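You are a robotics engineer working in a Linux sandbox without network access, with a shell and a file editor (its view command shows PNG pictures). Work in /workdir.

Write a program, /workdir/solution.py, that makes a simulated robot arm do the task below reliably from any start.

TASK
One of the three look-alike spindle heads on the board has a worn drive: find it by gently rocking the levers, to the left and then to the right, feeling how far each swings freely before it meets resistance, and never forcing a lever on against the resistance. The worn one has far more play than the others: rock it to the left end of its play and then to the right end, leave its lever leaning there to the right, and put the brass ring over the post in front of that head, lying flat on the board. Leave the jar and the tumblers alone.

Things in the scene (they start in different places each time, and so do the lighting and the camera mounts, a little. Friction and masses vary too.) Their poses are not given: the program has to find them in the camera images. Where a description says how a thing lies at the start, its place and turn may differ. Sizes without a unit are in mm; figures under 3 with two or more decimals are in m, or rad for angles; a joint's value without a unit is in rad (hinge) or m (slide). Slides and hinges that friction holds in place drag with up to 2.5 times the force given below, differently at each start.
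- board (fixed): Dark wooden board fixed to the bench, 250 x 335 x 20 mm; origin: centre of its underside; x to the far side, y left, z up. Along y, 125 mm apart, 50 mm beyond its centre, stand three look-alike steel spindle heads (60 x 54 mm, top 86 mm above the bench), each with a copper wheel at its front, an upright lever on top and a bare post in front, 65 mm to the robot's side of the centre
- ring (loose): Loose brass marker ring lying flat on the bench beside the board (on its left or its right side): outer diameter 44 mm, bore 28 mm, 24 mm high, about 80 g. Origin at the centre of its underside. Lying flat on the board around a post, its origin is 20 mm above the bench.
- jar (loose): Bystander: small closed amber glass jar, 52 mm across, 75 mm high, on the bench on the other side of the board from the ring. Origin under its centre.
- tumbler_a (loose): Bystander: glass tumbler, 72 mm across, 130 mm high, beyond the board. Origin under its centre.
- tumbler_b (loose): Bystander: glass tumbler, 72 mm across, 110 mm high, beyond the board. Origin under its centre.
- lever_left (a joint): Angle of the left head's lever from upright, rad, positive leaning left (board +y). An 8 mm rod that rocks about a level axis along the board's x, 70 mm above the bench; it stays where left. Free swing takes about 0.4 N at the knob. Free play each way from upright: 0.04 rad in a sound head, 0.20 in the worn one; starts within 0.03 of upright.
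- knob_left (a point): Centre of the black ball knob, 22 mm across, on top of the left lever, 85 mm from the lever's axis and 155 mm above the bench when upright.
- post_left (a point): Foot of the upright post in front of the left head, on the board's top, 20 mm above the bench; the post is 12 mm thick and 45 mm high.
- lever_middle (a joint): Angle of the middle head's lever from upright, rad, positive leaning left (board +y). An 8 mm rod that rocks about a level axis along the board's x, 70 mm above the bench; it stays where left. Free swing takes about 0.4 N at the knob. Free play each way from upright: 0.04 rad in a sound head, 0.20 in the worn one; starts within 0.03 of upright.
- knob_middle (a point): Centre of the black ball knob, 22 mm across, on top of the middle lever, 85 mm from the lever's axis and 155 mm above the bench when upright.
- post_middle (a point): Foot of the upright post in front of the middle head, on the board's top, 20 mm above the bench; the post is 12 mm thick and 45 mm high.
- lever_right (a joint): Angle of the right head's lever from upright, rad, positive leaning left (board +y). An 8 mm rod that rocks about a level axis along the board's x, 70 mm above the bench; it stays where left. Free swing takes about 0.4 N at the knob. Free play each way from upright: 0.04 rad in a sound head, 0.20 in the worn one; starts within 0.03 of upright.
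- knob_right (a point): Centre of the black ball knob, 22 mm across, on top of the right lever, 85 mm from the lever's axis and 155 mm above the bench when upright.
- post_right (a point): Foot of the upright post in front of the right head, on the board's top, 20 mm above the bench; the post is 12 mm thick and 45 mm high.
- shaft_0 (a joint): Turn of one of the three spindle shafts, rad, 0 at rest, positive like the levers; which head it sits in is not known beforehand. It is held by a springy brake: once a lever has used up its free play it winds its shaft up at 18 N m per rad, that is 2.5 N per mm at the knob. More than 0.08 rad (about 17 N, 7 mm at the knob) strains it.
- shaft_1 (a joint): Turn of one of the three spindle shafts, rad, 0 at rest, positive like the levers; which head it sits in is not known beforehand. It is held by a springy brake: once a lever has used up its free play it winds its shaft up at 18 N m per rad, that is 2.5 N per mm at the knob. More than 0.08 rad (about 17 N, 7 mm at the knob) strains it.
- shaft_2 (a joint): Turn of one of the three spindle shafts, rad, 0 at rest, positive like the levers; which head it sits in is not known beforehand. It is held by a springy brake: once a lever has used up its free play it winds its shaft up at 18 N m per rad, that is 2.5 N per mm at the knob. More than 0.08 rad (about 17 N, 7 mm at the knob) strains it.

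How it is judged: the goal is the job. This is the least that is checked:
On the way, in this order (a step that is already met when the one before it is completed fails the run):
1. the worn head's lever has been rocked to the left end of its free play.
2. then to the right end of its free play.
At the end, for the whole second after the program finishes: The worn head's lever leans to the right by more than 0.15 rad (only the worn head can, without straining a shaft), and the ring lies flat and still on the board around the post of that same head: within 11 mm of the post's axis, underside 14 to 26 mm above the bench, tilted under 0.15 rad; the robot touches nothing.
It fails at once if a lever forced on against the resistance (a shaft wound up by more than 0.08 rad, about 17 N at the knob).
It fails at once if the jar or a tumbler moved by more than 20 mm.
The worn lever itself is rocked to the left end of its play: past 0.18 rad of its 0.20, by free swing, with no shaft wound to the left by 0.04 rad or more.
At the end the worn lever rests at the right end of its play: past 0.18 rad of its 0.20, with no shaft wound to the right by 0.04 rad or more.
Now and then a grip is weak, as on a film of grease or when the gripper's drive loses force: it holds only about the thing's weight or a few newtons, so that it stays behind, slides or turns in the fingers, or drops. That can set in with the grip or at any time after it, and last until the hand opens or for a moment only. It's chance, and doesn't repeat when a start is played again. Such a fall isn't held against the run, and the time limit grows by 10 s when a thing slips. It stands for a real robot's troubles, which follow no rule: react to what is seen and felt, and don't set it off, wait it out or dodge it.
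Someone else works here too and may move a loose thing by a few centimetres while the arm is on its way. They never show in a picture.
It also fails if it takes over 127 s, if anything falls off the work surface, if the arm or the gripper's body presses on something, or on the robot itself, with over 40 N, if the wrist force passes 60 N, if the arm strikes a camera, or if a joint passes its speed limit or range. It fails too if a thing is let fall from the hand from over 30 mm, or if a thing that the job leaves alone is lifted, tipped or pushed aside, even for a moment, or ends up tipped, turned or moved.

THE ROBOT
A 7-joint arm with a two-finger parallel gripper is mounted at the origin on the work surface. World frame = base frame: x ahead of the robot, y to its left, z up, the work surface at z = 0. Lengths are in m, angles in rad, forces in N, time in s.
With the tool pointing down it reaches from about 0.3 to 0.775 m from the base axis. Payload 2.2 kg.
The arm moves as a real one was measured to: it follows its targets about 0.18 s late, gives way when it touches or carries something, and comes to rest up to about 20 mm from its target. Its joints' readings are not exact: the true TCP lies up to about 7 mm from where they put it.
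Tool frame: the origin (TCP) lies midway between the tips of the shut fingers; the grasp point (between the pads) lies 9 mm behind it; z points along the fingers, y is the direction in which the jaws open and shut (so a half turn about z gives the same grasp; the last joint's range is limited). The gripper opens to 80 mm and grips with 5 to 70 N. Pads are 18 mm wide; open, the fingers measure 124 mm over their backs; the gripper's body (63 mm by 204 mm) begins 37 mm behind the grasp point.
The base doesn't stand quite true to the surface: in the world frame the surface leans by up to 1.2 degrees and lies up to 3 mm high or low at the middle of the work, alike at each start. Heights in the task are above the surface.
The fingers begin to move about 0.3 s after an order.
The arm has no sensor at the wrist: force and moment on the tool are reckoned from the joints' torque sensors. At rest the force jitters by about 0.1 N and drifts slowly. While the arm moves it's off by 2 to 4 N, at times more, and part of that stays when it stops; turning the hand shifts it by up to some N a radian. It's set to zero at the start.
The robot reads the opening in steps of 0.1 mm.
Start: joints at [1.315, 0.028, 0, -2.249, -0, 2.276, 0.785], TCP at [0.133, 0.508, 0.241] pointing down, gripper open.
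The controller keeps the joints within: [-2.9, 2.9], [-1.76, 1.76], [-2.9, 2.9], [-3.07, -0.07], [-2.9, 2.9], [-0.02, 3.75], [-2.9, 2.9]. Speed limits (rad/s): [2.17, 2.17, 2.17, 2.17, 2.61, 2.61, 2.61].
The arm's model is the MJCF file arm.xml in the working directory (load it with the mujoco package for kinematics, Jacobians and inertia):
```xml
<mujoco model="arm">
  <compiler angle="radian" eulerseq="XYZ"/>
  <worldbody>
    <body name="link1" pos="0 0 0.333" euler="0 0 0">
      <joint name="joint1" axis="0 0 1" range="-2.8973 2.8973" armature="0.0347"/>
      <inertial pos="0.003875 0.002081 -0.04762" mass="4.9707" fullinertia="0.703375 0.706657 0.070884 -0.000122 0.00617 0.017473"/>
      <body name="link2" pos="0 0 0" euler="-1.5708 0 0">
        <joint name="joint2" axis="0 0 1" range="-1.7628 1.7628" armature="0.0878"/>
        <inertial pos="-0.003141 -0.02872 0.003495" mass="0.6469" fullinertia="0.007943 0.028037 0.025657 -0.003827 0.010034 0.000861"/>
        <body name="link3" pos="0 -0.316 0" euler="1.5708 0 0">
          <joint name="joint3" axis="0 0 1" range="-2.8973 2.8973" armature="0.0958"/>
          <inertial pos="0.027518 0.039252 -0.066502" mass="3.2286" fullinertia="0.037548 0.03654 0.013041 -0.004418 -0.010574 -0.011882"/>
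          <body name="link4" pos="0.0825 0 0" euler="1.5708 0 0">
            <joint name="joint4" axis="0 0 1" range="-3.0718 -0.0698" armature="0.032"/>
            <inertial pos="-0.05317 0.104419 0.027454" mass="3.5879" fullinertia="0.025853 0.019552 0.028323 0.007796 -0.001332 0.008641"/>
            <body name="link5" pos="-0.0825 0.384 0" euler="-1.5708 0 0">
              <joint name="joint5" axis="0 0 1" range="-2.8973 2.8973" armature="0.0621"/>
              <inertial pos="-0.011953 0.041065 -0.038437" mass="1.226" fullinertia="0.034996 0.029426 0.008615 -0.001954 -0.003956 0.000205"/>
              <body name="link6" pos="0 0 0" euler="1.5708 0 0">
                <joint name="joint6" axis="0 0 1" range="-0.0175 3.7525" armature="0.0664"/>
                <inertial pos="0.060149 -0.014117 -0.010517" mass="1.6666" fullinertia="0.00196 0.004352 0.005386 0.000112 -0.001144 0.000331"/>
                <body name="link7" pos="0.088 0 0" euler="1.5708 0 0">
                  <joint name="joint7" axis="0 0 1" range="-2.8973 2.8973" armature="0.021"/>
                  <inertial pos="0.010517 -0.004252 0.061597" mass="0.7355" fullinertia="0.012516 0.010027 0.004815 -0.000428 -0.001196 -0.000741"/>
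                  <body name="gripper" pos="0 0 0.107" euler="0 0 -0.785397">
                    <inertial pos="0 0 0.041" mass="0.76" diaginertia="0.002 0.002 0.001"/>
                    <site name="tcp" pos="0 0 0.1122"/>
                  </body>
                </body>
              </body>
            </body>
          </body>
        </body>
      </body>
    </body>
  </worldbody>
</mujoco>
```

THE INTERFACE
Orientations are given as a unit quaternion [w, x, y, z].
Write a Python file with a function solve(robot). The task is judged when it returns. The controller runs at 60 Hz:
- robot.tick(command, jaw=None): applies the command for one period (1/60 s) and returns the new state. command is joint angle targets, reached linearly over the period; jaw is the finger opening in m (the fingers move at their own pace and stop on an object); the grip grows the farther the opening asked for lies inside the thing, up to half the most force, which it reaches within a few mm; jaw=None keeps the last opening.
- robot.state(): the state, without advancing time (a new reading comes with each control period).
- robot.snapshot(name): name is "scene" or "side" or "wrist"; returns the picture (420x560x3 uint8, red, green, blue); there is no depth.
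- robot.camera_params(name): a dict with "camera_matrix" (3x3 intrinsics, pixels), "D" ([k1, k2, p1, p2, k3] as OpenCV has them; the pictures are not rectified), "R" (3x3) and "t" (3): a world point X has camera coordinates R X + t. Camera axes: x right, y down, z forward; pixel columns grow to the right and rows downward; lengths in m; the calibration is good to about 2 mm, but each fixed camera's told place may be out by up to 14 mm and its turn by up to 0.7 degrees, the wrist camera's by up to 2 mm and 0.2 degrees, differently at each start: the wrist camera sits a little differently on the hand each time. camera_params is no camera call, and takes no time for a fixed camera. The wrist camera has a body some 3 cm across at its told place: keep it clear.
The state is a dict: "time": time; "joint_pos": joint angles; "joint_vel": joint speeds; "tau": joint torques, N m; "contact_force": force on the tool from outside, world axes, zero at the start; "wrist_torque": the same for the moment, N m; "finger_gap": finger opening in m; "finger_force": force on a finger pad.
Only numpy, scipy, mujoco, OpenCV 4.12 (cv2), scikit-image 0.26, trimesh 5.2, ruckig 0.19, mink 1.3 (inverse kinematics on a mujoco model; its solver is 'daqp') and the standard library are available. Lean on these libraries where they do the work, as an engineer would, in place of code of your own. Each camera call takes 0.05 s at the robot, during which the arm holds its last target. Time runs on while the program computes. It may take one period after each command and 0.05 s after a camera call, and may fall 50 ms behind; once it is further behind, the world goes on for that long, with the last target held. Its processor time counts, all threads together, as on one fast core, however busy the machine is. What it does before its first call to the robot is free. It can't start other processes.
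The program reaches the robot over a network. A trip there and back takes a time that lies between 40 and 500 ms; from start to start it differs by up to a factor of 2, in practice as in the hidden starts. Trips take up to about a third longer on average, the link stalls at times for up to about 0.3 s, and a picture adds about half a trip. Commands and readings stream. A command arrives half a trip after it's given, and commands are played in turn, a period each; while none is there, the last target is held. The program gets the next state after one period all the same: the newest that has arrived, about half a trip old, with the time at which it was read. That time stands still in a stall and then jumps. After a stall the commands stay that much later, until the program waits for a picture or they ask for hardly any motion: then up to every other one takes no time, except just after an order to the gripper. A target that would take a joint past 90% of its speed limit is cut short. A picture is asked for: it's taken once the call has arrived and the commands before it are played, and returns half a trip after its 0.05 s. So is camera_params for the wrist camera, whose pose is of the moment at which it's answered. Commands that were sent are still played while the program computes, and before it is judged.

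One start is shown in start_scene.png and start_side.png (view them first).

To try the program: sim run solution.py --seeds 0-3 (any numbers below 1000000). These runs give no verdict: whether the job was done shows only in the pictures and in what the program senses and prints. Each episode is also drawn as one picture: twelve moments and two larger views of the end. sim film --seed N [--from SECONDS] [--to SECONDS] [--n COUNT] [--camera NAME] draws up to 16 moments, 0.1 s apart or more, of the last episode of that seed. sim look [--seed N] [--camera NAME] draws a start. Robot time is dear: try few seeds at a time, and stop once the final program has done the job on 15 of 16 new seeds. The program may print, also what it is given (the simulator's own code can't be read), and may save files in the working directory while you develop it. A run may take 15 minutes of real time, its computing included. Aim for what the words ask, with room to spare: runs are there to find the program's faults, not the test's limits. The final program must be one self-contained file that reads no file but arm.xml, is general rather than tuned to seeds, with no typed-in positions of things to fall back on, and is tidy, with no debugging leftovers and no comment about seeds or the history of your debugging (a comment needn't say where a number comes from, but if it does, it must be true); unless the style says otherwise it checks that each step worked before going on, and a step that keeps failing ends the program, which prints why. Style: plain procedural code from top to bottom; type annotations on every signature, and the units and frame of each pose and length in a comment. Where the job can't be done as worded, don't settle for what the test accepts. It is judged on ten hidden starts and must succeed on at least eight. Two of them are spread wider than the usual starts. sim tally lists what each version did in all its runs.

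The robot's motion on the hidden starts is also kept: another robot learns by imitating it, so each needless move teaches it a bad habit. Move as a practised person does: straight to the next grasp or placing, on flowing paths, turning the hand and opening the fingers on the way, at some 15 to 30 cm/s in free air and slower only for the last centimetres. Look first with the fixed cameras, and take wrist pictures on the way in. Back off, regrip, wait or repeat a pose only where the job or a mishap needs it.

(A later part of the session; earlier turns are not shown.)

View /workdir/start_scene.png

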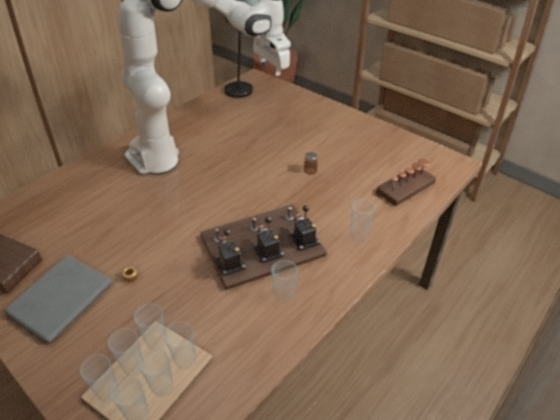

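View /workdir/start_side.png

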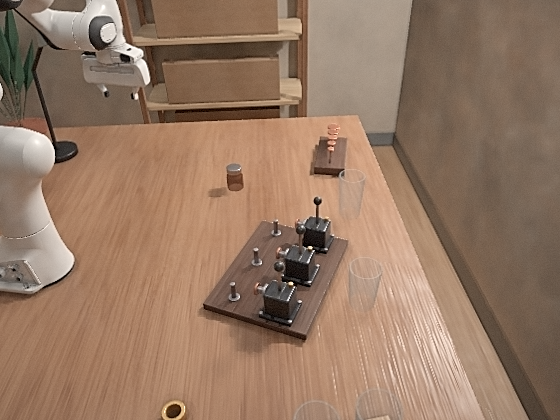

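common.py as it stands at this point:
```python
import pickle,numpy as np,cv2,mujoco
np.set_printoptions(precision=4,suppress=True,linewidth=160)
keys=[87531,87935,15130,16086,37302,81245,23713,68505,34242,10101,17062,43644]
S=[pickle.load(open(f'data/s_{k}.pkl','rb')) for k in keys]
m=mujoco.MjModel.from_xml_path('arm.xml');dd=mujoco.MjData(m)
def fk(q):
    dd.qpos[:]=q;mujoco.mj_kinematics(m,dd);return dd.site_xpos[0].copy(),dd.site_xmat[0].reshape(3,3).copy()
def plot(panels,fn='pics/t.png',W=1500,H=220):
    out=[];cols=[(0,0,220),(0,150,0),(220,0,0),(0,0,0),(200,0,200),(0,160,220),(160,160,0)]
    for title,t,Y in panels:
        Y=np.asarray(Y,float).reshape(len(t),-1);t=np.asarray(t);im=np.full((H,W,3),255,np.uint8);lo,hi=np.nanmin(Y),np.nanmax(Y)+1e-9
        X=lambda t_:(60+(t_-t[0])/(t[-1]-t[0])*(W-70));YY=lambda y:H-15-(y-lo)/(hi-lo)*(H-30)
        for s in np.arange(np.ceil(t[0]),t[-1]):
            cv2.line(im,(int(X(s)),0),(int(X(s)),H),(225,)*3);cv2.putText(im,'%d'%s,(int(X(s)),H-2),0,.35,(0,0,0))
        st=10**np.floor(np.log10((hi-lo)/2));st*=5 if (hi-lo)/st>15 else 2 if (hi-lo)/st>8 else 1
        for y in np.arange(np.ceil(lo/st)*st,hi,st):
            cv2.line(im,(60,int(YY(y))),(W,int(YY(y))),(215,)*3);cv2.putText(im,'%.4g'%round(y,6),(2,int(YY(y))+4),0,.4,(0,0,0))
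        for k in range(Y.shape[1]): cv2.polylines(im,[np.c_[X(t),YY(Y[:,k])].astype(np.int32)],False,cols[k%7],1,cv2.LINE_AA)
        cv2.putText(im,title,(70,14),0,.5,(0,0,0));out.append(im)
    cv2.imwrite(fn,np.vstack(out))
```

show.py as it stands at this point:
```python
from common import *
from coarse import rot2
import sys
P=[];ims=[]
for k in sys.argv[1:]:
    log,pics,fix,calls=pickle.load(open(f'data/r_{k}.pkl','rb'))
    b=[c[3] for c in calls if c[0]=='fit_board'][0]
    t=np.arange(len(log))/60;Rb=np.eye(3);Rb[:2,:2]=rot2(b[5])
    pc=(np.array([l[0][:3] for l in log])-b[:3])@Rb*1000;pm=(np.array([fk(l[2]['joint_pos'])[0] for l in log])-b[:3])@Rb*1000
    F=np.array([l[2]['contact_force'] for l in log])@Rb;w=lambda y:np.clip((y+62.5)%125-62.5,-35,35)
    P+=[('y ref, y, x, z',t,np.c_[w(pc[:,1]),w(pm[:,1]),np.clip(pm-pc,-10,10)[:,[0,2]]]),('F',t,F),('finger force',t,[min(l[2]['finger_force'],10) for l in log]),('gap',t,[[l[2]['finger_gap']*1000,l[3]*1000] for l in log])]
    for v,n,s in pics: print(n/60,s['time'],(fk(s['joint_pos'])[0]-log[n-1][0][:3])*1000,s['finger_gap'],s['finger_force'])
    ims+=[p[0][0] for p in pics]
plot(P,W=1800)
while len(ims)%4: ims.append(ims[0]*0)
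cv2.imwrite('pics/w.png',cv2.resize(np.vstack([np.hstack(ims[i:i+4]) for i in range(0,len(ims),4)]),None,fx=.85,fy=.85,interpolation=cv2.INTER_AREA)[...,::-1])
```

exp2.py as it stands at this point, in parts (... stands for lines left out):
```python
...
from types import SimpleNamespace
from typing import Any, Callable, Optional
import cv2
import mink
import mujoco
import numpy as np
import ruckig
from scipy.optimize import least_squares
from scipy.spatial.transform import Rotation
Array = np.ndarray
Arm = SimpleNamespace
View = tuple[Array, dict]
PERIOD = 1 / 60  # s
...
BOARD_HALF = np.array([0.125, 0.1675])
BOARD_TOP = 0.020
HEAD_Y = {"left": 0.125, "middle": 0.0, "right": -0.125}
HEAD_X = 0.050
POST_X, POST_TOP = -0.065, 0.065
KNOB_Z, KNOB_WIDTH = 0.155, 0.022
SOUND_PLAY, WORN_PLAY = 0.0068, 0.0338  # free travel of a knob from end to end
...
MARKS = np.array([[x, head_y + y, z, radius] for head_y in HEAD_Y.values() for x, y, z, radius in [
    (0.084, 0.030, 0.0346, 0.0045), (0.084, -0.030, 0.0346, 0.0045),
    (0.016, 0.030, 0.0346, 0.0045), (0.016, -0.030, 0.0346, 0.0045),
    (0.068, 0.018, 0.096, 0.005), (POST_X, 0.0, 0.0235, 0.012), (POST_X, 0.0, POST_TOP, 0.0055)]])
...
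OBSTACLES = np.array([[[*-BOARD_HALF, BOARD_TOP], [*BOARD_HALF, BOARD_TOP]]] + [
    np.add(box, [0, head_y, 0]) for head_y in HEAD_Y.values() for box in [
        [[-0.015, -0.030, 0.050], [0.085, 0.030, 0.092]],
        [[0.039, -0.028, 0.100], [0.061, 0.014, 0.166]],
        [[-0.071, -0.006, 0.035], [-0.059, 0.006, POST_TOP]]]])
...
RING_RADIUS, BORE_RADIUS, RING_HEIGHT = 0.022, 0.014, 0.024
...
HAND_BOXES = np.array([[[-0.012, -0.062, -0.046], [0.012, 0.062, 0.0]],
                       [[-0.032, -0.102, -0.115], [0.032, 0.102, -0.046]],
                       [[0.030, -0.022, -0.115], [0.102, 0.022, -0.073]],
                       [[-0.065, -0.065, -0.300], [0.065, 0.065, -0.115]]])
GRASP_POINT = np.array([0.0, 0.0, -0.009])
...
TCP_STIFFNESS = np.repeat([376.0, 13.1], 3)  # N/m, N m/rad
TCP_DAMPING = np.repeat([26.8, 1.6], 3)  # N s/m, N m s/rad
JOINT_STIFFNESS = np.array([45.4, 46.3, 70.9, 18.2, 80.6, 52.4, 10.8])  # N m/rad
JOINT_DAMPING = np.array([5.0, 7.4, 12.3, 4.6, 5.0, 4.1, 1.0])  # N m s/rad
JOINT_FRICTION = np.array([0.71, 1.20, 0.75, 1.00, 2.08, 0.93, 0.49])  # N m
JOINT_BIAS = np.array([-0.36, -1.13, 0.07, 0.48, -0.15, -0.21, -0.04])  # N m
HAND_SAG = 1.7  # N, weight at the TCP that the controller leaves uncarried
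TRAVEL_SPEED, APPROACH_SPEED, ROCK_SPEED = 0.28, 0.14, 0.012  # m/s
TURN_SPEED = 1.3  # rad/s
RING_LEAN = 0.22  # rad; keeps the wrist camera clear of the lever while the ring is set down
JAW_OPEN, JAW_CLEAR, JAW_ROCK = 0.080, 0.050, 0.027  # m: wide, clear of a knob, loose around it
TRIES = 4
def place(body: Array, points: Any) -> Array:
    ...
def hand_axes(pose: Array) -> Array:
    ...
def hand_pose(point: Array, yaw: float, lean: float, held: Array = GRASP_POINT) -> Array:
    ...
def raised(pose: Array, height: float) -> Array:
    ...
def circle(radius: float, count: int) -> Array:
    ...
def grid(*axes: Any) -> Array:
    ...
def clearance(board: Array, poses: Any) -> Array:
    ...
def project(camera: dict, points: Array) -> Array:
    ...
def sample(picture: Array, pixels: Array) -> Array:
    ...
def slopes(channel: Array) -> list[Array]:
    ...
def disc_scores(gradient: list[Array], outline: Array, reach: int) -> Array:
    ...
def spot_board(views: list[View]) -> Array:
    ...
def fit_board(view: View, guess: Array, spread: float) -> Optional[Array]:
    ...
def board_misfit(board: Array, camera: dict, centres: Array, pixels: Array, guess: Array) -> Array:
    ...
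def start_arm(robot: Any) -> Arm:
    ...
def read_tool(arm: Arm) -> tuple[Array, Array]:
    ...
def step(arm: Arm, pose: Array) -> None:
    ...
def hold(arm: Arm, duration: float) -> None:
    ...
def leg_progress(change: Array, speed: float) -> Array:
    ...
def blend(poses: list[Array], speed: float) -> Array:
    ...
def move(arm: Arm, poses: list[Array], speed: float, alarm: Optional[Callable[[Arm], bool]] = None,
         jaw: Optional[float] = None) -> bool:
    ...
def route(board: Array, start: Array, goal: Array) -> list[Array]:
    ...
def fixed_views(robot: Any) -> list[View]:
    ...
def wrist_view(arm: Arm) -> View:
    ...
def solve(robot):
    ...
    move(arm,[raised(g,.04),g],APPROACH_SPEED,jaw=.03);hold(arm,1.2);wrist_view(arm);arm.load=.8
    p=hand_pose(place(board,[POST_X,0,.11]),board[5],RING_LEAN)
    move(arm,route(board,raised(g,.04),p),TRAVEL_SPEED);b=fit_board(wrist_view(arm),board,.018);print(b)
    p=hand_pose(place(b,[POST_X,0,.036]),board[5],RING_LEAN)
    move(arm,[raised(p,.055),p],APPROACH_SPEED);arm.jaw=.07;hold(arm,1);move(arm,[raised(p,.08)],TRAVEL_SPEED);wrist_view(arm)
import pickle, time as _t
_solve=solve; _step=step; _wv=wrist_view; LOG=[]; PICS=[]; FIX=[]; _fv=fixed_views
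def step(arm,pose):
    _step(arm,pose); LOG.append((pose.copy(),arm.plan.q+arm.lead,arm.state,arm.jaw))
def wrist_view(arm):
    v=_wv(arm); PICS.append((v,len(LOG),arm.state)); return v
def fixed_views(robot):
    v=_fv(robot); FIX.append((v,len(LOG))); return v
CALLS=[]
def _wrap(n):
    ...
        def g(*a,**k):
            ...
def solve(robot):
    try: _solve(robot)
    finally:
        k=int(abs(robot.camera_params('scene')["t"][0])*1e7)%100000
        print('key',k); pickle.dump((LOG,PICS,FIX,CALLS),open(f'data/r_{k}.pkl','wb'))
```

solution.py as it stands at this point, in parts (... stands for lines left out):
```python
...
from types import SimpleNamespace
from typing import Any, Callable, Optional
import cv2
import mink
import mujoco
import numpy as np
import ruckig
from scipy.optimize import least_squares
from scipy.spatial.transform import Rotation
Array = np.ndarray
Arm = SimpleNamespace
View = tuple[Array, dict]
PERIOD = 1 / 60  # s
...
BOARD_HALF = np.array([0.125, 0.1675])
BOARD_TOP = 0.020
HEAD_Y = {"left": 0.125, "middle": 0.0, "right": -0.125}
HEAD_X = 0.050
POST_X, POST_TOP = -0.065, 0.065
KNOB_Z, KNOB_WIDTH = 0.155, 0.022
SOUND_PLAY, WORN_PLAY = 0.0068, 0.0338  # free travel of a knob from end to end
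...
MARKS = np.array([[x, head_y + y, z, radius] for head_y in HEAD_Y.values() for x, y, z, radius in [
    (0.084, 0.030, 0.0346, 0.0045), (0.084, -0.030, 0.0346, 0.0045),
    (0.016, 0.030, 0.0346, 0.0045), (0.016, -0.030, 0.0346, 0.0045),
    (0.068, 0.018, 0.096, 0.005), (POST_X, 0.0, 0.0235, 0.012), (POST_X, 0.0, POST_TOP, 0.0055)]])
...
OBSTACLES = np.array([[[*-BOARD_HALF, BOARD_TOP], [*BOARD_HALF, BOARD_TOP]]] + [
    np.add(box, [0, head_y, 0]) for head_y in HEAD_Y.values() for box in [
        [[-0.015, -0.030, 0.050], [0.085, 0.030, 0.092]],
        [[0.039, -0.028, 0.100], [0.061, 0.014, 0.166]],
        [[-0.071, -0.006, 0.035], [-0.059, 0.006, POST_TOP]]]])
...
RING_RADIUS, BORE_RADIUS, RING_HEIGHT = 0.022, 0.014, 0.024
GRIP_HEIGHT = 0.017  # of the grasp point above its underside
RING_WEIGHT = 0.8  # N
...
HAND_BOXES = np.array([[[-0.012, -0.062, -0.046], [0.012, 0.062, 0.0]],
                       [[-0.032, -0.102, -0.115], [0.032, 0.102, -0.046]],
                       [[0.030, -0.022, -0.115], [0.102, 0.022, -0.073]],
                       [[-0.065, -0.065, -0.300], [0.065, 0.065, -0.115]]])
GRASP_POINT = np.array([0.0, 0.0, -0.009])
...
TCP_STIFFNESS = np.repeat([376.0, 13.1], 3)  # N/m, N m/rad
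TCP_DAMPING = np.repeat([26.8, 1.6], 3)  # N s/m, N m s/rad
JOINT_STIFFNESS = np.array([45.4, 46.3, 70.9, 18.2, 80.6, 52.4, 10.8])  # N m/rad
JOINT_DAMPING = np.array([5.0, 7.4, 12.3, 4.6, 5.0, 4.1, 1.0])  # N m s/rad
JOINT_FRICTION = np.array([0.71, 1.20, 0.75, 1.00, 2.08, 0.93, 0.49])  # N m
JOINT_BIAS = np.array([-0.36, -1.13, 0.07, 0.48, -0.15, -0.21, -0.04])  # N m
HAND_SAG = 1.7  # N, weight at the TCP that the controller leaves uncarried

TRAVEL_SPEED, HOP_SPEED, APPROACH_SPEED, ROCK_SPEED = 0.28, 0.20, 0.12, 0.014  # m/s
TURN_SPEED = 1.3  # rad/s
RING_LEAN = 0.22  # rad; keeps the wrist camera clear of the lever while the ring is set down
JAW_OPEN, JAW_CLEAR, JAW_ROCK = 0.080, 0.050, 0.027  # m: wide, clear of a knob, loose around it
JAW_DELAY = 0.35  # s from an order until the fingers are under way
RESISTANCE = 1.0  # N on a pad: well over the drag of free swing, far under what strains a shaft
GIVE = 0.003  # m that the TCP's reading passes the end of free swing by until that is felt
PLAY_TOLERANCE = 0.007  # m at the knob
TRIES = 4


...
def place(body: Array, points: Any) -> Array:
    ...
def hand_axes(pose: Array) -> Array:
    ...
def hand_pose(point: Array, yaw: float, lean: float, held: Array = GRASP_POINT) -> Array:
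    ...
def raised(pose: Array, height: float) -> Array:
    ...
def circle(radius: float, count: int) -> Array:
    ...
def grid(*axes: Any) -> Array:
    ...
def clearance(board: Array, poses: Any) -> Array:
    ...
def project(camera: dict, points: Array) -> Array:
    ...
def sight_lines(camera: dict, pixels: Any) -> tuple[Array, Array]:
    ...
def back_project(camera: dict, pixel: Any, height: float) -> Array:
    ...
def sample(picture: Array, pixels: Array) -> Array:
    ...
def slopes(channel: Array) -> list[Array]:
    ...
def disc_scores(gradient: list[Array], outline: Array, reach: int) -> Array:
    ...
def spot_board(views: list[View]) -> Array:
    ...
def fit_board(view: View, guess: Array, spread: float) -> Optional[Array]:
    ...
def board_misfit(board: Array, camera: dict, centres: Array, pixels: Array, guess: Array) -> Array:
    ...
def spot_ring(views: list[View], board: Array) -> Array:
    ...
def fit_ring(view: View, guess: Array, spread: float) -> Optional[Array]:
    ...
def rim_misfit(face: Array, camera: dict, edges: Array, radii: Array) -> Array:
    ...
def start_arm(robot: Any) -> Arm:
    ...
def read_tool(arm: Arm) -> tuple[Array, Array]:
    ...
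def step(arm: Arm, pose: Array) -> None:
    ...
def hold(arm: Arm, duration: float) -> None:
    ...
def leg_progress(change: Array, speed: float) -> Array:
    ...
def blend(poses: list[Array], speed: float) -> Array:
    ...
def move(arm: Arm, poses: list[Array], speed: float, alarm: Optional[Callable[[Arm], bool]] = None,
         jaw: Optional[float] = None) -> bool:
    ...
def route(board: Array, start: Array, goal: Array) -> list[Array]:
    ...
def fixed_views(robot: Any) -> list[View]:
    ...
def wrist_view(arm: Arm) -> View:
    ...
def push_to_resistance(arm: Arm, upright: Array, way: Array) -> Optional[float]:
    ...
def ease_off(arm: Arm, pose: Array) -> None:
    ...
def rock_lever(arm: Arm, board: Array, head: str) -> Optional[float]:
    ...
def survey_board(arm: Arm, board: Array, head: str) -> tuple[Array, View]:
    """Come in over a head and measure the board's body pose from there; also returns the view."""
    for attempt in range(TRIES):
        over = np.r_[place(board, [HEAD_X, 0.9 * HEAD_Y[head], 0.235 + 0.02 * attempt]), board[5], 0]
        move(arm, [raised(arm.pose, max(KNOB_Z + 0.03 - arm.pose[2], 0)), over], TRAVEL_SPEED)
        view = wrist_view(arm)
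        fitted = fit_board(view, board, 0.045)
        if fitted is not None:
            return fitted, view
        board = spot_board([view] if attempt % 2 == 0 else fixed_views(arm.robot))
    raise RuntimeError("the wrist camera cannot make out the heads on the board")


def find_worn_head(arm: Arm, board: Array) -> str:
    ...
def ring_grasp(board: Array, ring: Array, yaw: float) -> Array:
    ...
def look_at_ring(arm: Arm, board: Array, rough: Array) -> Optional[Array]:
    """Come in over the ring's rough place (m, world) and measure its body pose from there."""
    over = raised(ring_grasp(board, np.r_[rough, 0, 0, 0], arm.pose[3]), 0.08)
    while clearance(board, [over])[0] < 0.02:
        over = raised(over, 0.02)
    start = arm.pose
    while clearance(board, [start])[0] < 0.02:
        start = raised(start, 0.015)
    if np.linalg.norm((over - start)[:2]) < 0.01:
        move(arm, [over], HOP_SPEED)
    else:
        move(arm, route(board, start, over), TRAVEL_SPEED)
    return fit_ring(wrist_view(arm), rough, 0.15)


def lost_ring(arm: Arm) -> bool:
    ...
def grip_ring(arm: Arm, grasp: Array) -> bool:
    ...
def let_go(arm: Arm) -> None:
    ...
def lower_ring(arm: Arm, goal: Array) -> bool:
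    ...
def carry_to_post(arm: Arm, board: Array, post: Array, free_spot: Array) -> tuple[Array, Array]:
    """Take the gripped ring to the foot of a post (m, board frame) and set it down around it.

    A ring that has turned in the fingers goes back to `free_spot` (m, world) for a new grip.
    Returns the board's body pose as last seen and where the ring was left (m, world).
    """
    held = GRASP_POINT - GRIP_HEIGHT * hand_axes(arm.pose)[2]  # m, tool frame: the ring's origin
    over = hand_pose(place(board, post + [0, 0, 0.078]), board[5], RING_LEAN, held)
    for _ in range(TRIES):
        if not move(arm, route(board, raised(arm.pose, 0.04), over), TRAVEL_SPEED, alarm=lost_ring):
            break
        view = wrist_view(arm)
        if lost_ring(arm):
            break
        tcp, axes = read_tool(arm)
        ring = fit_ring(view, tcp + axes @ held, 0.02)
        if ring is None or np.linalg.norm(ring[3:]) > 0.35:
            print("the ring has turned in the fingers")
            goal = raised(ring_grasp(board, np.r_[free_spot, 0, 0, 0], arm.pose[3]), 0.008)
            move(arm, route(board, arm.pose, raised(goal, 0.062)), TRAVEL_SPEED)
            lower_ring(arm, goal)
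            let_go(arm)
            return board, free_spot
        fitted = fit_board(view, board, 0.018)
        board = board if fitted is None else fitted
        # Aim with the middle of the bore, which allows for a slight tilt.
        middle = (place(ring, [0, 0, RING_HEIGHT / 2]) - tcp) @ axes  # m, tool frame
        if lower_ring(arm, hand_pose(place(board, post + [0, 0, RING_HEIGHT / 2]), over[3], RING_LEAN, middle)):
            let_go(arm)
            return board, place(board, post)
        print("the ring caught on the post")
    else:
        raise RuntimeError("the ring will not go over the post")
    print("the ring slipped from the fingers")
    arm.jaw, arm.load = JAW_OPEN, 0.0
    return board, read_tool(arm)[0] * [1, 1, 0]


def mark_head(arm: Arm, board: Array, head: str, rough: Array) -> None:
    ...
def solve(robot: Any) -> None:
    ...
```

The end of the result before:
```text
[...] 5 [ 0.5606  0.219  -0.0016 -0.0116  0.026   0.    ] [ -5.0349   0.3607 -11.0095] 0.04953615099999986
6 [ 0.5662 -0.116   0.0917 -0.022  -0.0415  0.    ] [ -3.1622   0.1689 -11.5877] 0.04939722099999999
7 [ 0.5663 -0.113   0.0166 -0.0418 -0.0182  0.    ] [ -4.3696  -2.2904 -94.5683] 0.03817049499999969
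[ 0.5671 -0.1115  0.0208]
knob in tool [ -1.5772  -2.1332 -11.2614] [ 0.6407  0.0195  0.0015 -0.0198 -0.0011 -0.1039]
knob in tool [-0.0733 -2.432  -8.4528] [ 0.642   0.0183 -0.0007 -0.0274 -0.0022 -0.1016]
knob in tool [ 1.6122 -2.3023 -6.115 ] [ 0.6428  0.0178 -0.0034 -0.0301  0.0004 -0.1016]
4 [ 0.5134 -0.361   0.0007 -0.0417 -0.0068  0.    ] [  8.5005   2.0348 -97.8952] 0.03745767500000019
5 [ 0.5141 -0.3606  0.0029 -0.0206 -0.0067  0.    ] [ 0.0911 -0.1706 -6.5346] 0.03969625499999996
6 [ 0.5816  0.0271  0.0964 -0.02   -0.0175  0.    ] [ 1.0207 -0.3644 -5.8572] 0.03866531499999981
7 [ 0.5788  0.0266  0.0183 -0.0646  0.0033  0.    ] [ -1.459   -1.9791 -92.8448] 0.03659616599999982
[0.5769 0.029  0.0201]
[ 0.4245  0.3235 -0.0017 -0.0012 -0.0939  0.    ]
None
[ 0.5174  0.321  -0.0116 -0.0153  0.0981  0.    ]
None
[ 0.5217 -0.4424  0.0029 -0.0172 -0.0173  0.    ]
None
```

```bash
cd /workdir; python - <<'E'
s=open('solution.py').read()
s=s.replace("JAW_OPEN, JAW_CLEAR, JAW_ROCK = 0.080, 0.050, 0.027  # m: wide, clear of a knob, loose around it\n","JAW_CLEAR, JAW_ROCK = 0.050, 0.027  # m: clear of a knob, and loose around it\nJAW_OPEN, JAW_GRIP = 0.080, 0.032  # m: clear of the ring, and tight on it\n")
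s=s.replace("""    return fit_ring(wrist_view(arm), rough, 0.15)
""","""    view = wrist_view(arm)
    ring = fit_ring(view, rough, 0.15)
    if ring is not None and ring[2] < board[2] + 0.007:
        # One view tells distance poorly, so on the bench the board's level has half the say.
        level = board[2] + max((ring[2] - board[2]) / 2, -0.004)  # m, world
        ring[:3] = back_project(view[1], project(view[1], ring[:3]), level)
    return ring
""")
open('solution.py','w').write(s)
r=open('rec.txt').read()
r=r.replace("    try: _solve(robot)\n","""    try:
        _solve(robot); print('done at',robot.state()['time'])
        if INSPECT:
            arm=ARM[0];b=[c[3] for c in CALLS if c[0]=='fit_board'][0]
            y=((arm.pose[:3]-b[:3])@(place(b,[0,1,0])-b[:3]))
            move(arm,[raised(arm.pose,.1),np.r_[place(b,[.02,y,.2]),b[5],0]],.28);wrist_view(arm)
""").replace("def step(arm,pose):\n","ARM=[None];INSPECT=True\ndef step(arm,pose):\n    ARM[0]=arm\n")
open('rec.txt','w').write(r)
E
cat solution.py rec.txt > dev.py; sim run dev.py --seeds 0-3
```

```text
seed 0: ran (25.83 s, 0.27 s of it while the program computed)
  peaks (forces smoothed over 0.04 s; joint_speed as a share of its limit): {'wrist_N': 5.89, 'joint_speed': 0.44}
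  printed:
    left lever: 32.8 mm of free play
    the ring lies around the left post, 0.9 mm off its axis
    done at 22.4583
    key 87531
seed 1: ran (40.11 s, 0.37 s of it while the program computed)
  peaks (forces smoothed over 0.04 s; joint_speed as a share of its limit): {'wrist_N': 4.53, 'joint_speed': 0.57}
  printed:
    left lever: 6.7 mm of free play
    middle lever: 6.6 mm of free play
    right lever: 33.9 mm of free play
    the ring lies around the right post, 2.2 mm off its axis
    done at 36.6417
    key 87935
seed 2: ran (38.33 s, 0.28 s of it while the program computed)
  peaks (forces smoothed over 0.04 s; joint_speed as a share of its limit): {'wrist_N': 5.94, 'joint_speed': 0.61}; upsets: ['ring was moved 19 mm at 25.7 s']
  printed:
    left lever: 5.8 mm of free play
    middle lever: 6.7 mm of free play
    right lever: 33.2 mm of free play
    the ring lies around the right post, 1.3 mm off its axis
    done at 34.925
    key 15130
seed 3: ran (36.47 s, 0.28 s of it while the program computed)
  peaks (forces smoothed over 0.04 s; joint_speed as a share of its limit): {'wrist_N': 5.21, 'joint_speed': 0.48}; upsets: ['ring was moved 25 mm at 3.4 s']
  printed:
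    left lever: 6.7 mm of free play
    middle lever: 33.5 mm of free play
    the ring lies around the middle post, 1.1 mm off its axis
    done at 32.8833
    key 16086
seed 0 drawn, picture: /workdir/pics/film_21_0.png
seed 1 drawn, picture: /workdir/pics/film_21_1.png
seed 2 drawn, picture: /workdir/pics/film_21_2.png
seed 3 drawn, picture: /workdir/pics/film_21_3.png
4 run
```

```bash
cd /workdir; cat > insp.py <<'E'
from common import *
import solution as s,sys
ims=[]
for k in sys.argv[1:]:
    log,pics,fix,calls=pickle.load(open(f'data/r_{k}.pkl','rb'));bs=[c[3] for c in calls if c[0]=='fit_board']
    img,cam=pics[-1][0];b=s.fit_board((img,cam),bs[0],.02);p=fk(pics[-1][2]['joint_pos'])[0]
    y=round(((p-b[:3])@(s.place(b,[0,1,0])-b[:3]))/.125)*.125;eye=-cam['t']@cam['R'];best=(-1,);L=np.log(img.astype(np.float32)+20)
    for a in np.arange(-.26,.26,.003):
      for dx in (-.002,-.001,0,.001,.002):
        c=s.place(b,[.05+dx,y+.085*np.sin(a),.07+.085*np.cos(a)]);n=c-eye;n/=np.linalg.norm(n);u=np.cross(n,[1,0,0]);u/=np.linalg.norm(u);B=np.array([u,np.cross(n,u),n])
        uv=s.project(cam,np.array([c+s.circle(r,48)@B for r in(.0104,.0116)]));v=s.sample(L,uv);sc=np.minimum(np.linalg.norm(v[0]-v[1],axis=1),.4).mean()
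        if sc>best[0]:best=(sc,a,uv)
    ff=np.array([l[2]['finger_force'] for l in log if l[2]['finger_gap']<.03]);pl=ff[(ff>.1)&(ff<.95)]
    print(k,'head',y,'angle %.3f'%best[1],'plateau %.2f peak %.2f'%(np.median(pl),ff.max()),'boardfits',[x is not None for x in bs],'board z %.1f'%(bs[0][2]*1e3),'ring z',[None if c[3] is None else round(float(s.fit_ring(*c[1])[2])*1e3,1) for c in calls if c[0]=='fit_ring'],'minclear %.1f'%(1e3*s.clearance(bs[0],[l[0] for l in log[pics[1][1]-60:pics[-2][1]:4]]).min()))
    im=img.copy()
    for q in best[2][1][::3]: cv2.circle(im,np.rint(q).astype(int).tolist(),1,(0,255,0),-1)
    ims.append(im[100:330,150:430])
while len(ims)%4: ims.append(ims[0]*0)
cv2.imwrite('pics/i.png',np.vstack([np.hstack(ims[i:i+4]) for i in range(0,len(ims),4)])[...,::-1])
E
python insp.py 87531 87935 15130 16086; python show.py 15130
```

View /workdir/pics/i.png

View /workdir/pics/t.png

View /workdir/pics/film_21_2.png

```text
87531 head 0.125 angle -0.224 plateau 0.47 peak 2.12 boardfits [True, True] board z 2.8 ring z [-3.3, 100.3, 18.1] minclear 0.0
87935 head -0.125 angle -0.218 plateau 0.29 peak 2.24 boardfits [True, True] board z 2.5 ring z [-8.5, 104.4, 16.5] minclear 0.0
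15130 head -0.125 angle -0.212 plateau 0.34 peak 2.44 boardfits [True, True] board z 2.8 ring z [-1.6, 105.3, 17.4] minclear 0.0
16086 head 0.0 angle -0.227 plateau 0.41 peak 2.67 boardfits [True, True] board z 3.3 ring z [-3.0, 101.3, 18.9] minclear 0.0
2.816666666666667 4.5917 [ 2.1681  1.1068 -0.0675] 0.049996 0.0
24.2 26.675 [-0.7137  0.2075 -1.6512] 0.08004 0.0
28.183333333333334 31.3917 [-0.8638  0.9935 -0.3961] 0.043616 34.98063667444512
31.05 34.925 [ 1.1023 -0.4169  2.4032] 0.08004 0.0
32.46666666666667 36.8833 [ 3.0678 -0.4776 -0.5834] 0.08004 0.0
```

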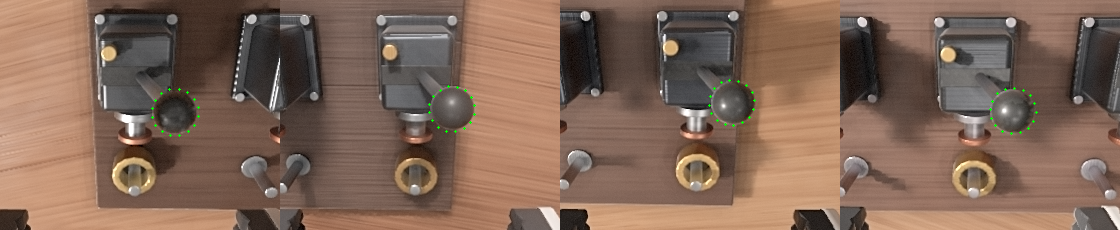

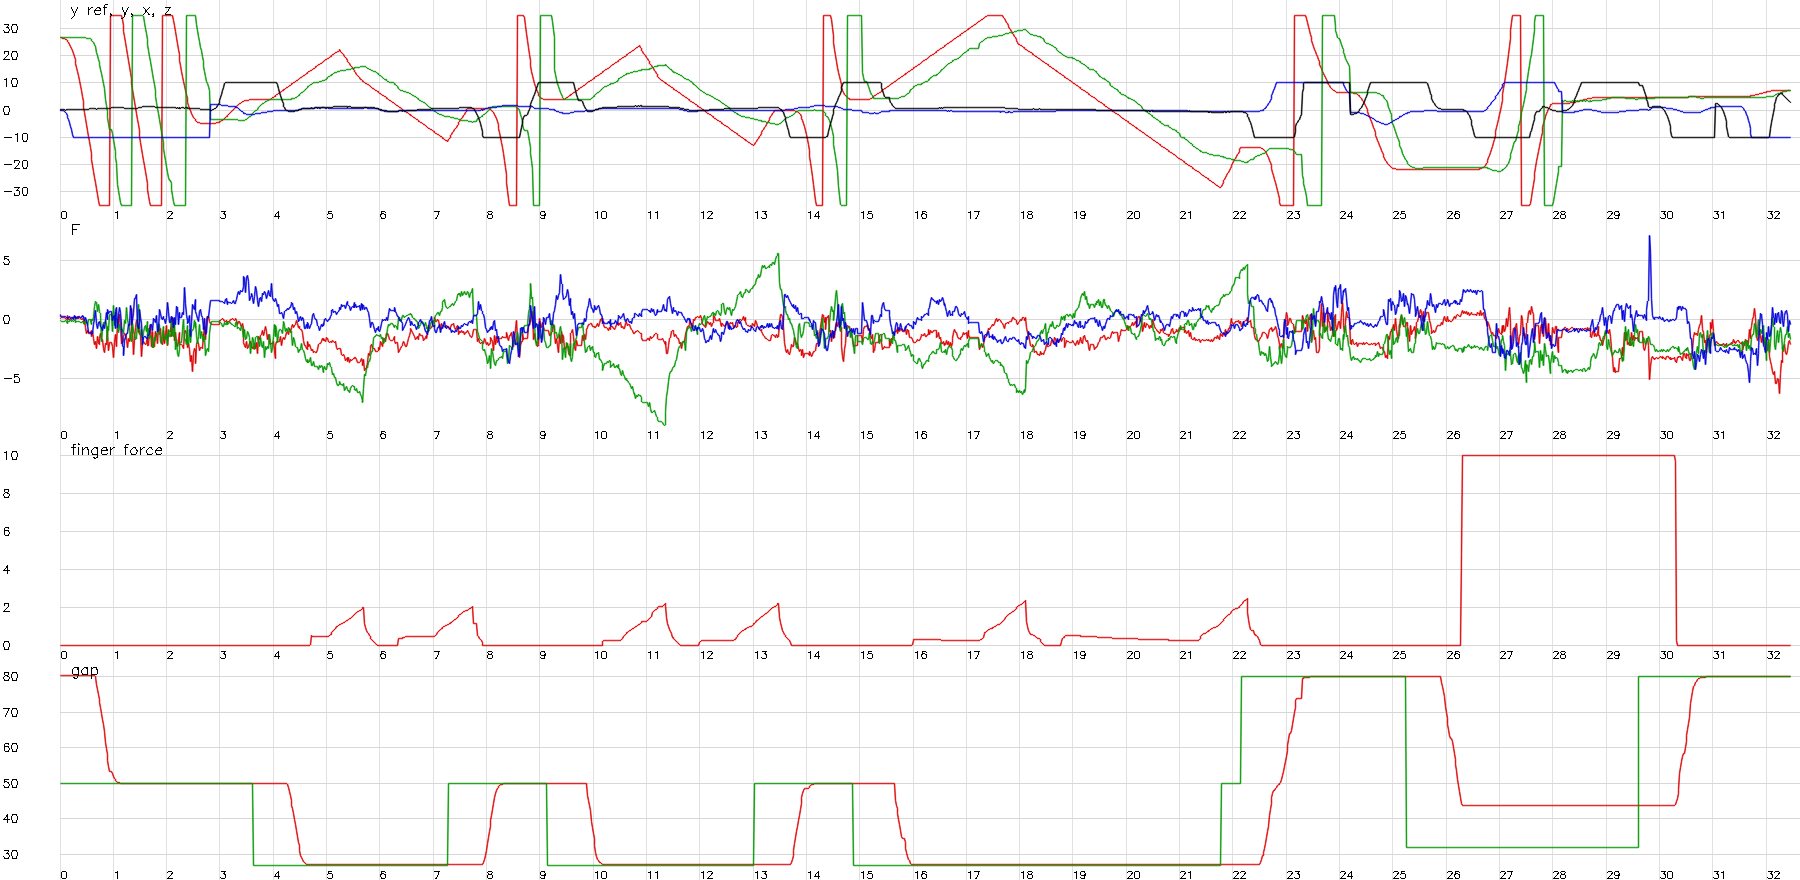

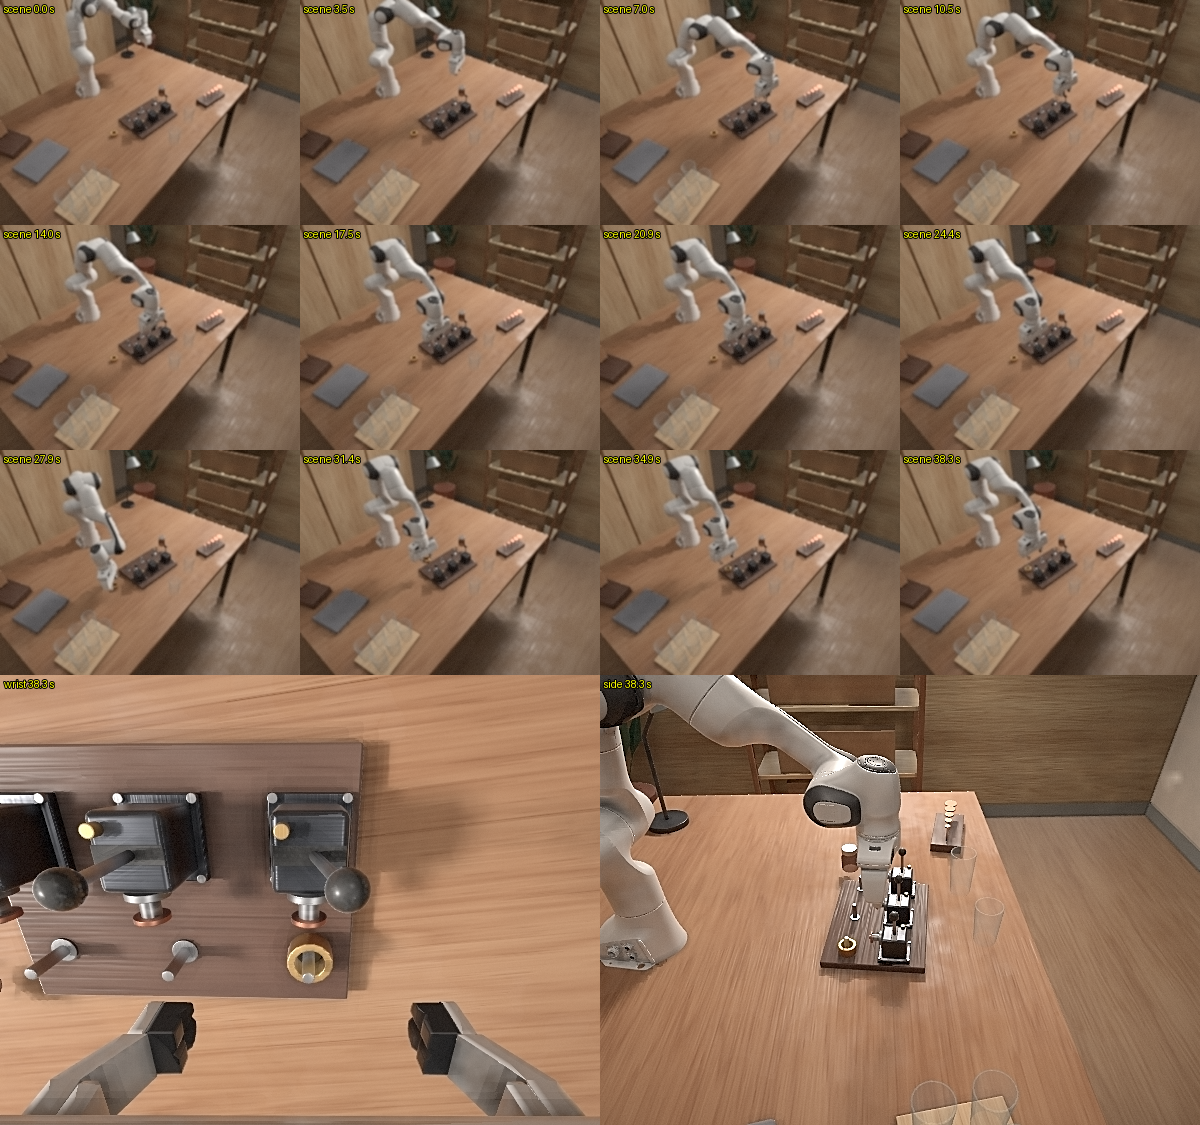

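```bash
cd /workdir; python - <<'E'
from common import *
import solution as s
from scipy.optimize import least_squares
last=[None];o=s.rim_misfit
def g(f,c,e,r): last[0]=(f.copy(),c,e,r);return o(f,c,e,r)
s.rim_misfit=g
for k in (87531,87935,15130,16086):
    log,pics,fix,calls=pickle.load(open(f'data/r_{k}.pkl','rb'));c=[c for c in calls if c[0]=='fit_ring']
    for cc in c:
        s.fit_ring(*cc[1]);f,cam,e,r=last[0];d=o(f,cam,e,r)[:-2];print('  ',f,(abs(d)<1).sum(),len(d),np.median(d[r>.02]),np.median(d[r<.02]))
    z=c[-1][1][1][2]+.024
    x=least_squares(lambda x:o(np.r_[x[:2],z,-.01,0],cam,e,np.where(r>.02,x[2],x[3])),np.r_[f[:2],.022,.014],loss='cauchy',f_scale=.5).x;print(x[2:]*1000)
E
```

```text
   [ 0.4213  0.3242  0.0206  0.0366 -0.037 ] 64 64 -0.06686718673768084 0.09078659716338627
   [ 0.5034  0.2073  0.1243 -0.0252 -0.0189] 58 64 -0.2997315345046707 0.29735251273794655
   [ 0.4994  0.2117  0.042   0.0058 -0.0333] 56 61 0.019104321861593623 -0.1288552660829948
[21.5081 13.4027]
   [ 0.5205  0.3229  0.0153 -0.0899  0.0335] 52 60 -0.22297991493773484 0.8476599158247995
   [ 0.5905 -0.1016  0.1284 -0.0152 -0.0353] 47 63 -0.14705090181976915 1.0185532072343202
   [ 0.5905 -0.1     0.0405 -0.0395 -0.0089] 42 44 0.03225792312381778 -0.11465415462825514
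[21.3472 13.5269]
   [ 0.5021 -0.2281  0.0224 -0.0435  0.0061] 64 64 -0.0914526589506897 0.19743204511473397
   [ 0.4816 -0.0709  0.1293 -0.0324 -0.027 ] 55 64 -0.30610727833045925 0.6874609933708725
   [ 0.4799 -0.0711  0.0414  0.0062 -0.023 ] 59 61 0.04646322773408859 -0.03079230694957684
[21.4485 13.5019]
   [ 0.4997  0.3882  0.021  -0.0041 -0.0335] 63 64 0.13821484683525925 -0.1550611596598198
   [ 0.5312 -0.0368  0.1253  0.0023 -0.0122] 59 64 -0.09341975155832162 0.2361364397592252
   [ 0.5312 -0.0341  0.0429 -0.0108 -0.033 ] 60 64 -0.07815139062489727 0.10737015872386724
[21.3887 13.7547]
```

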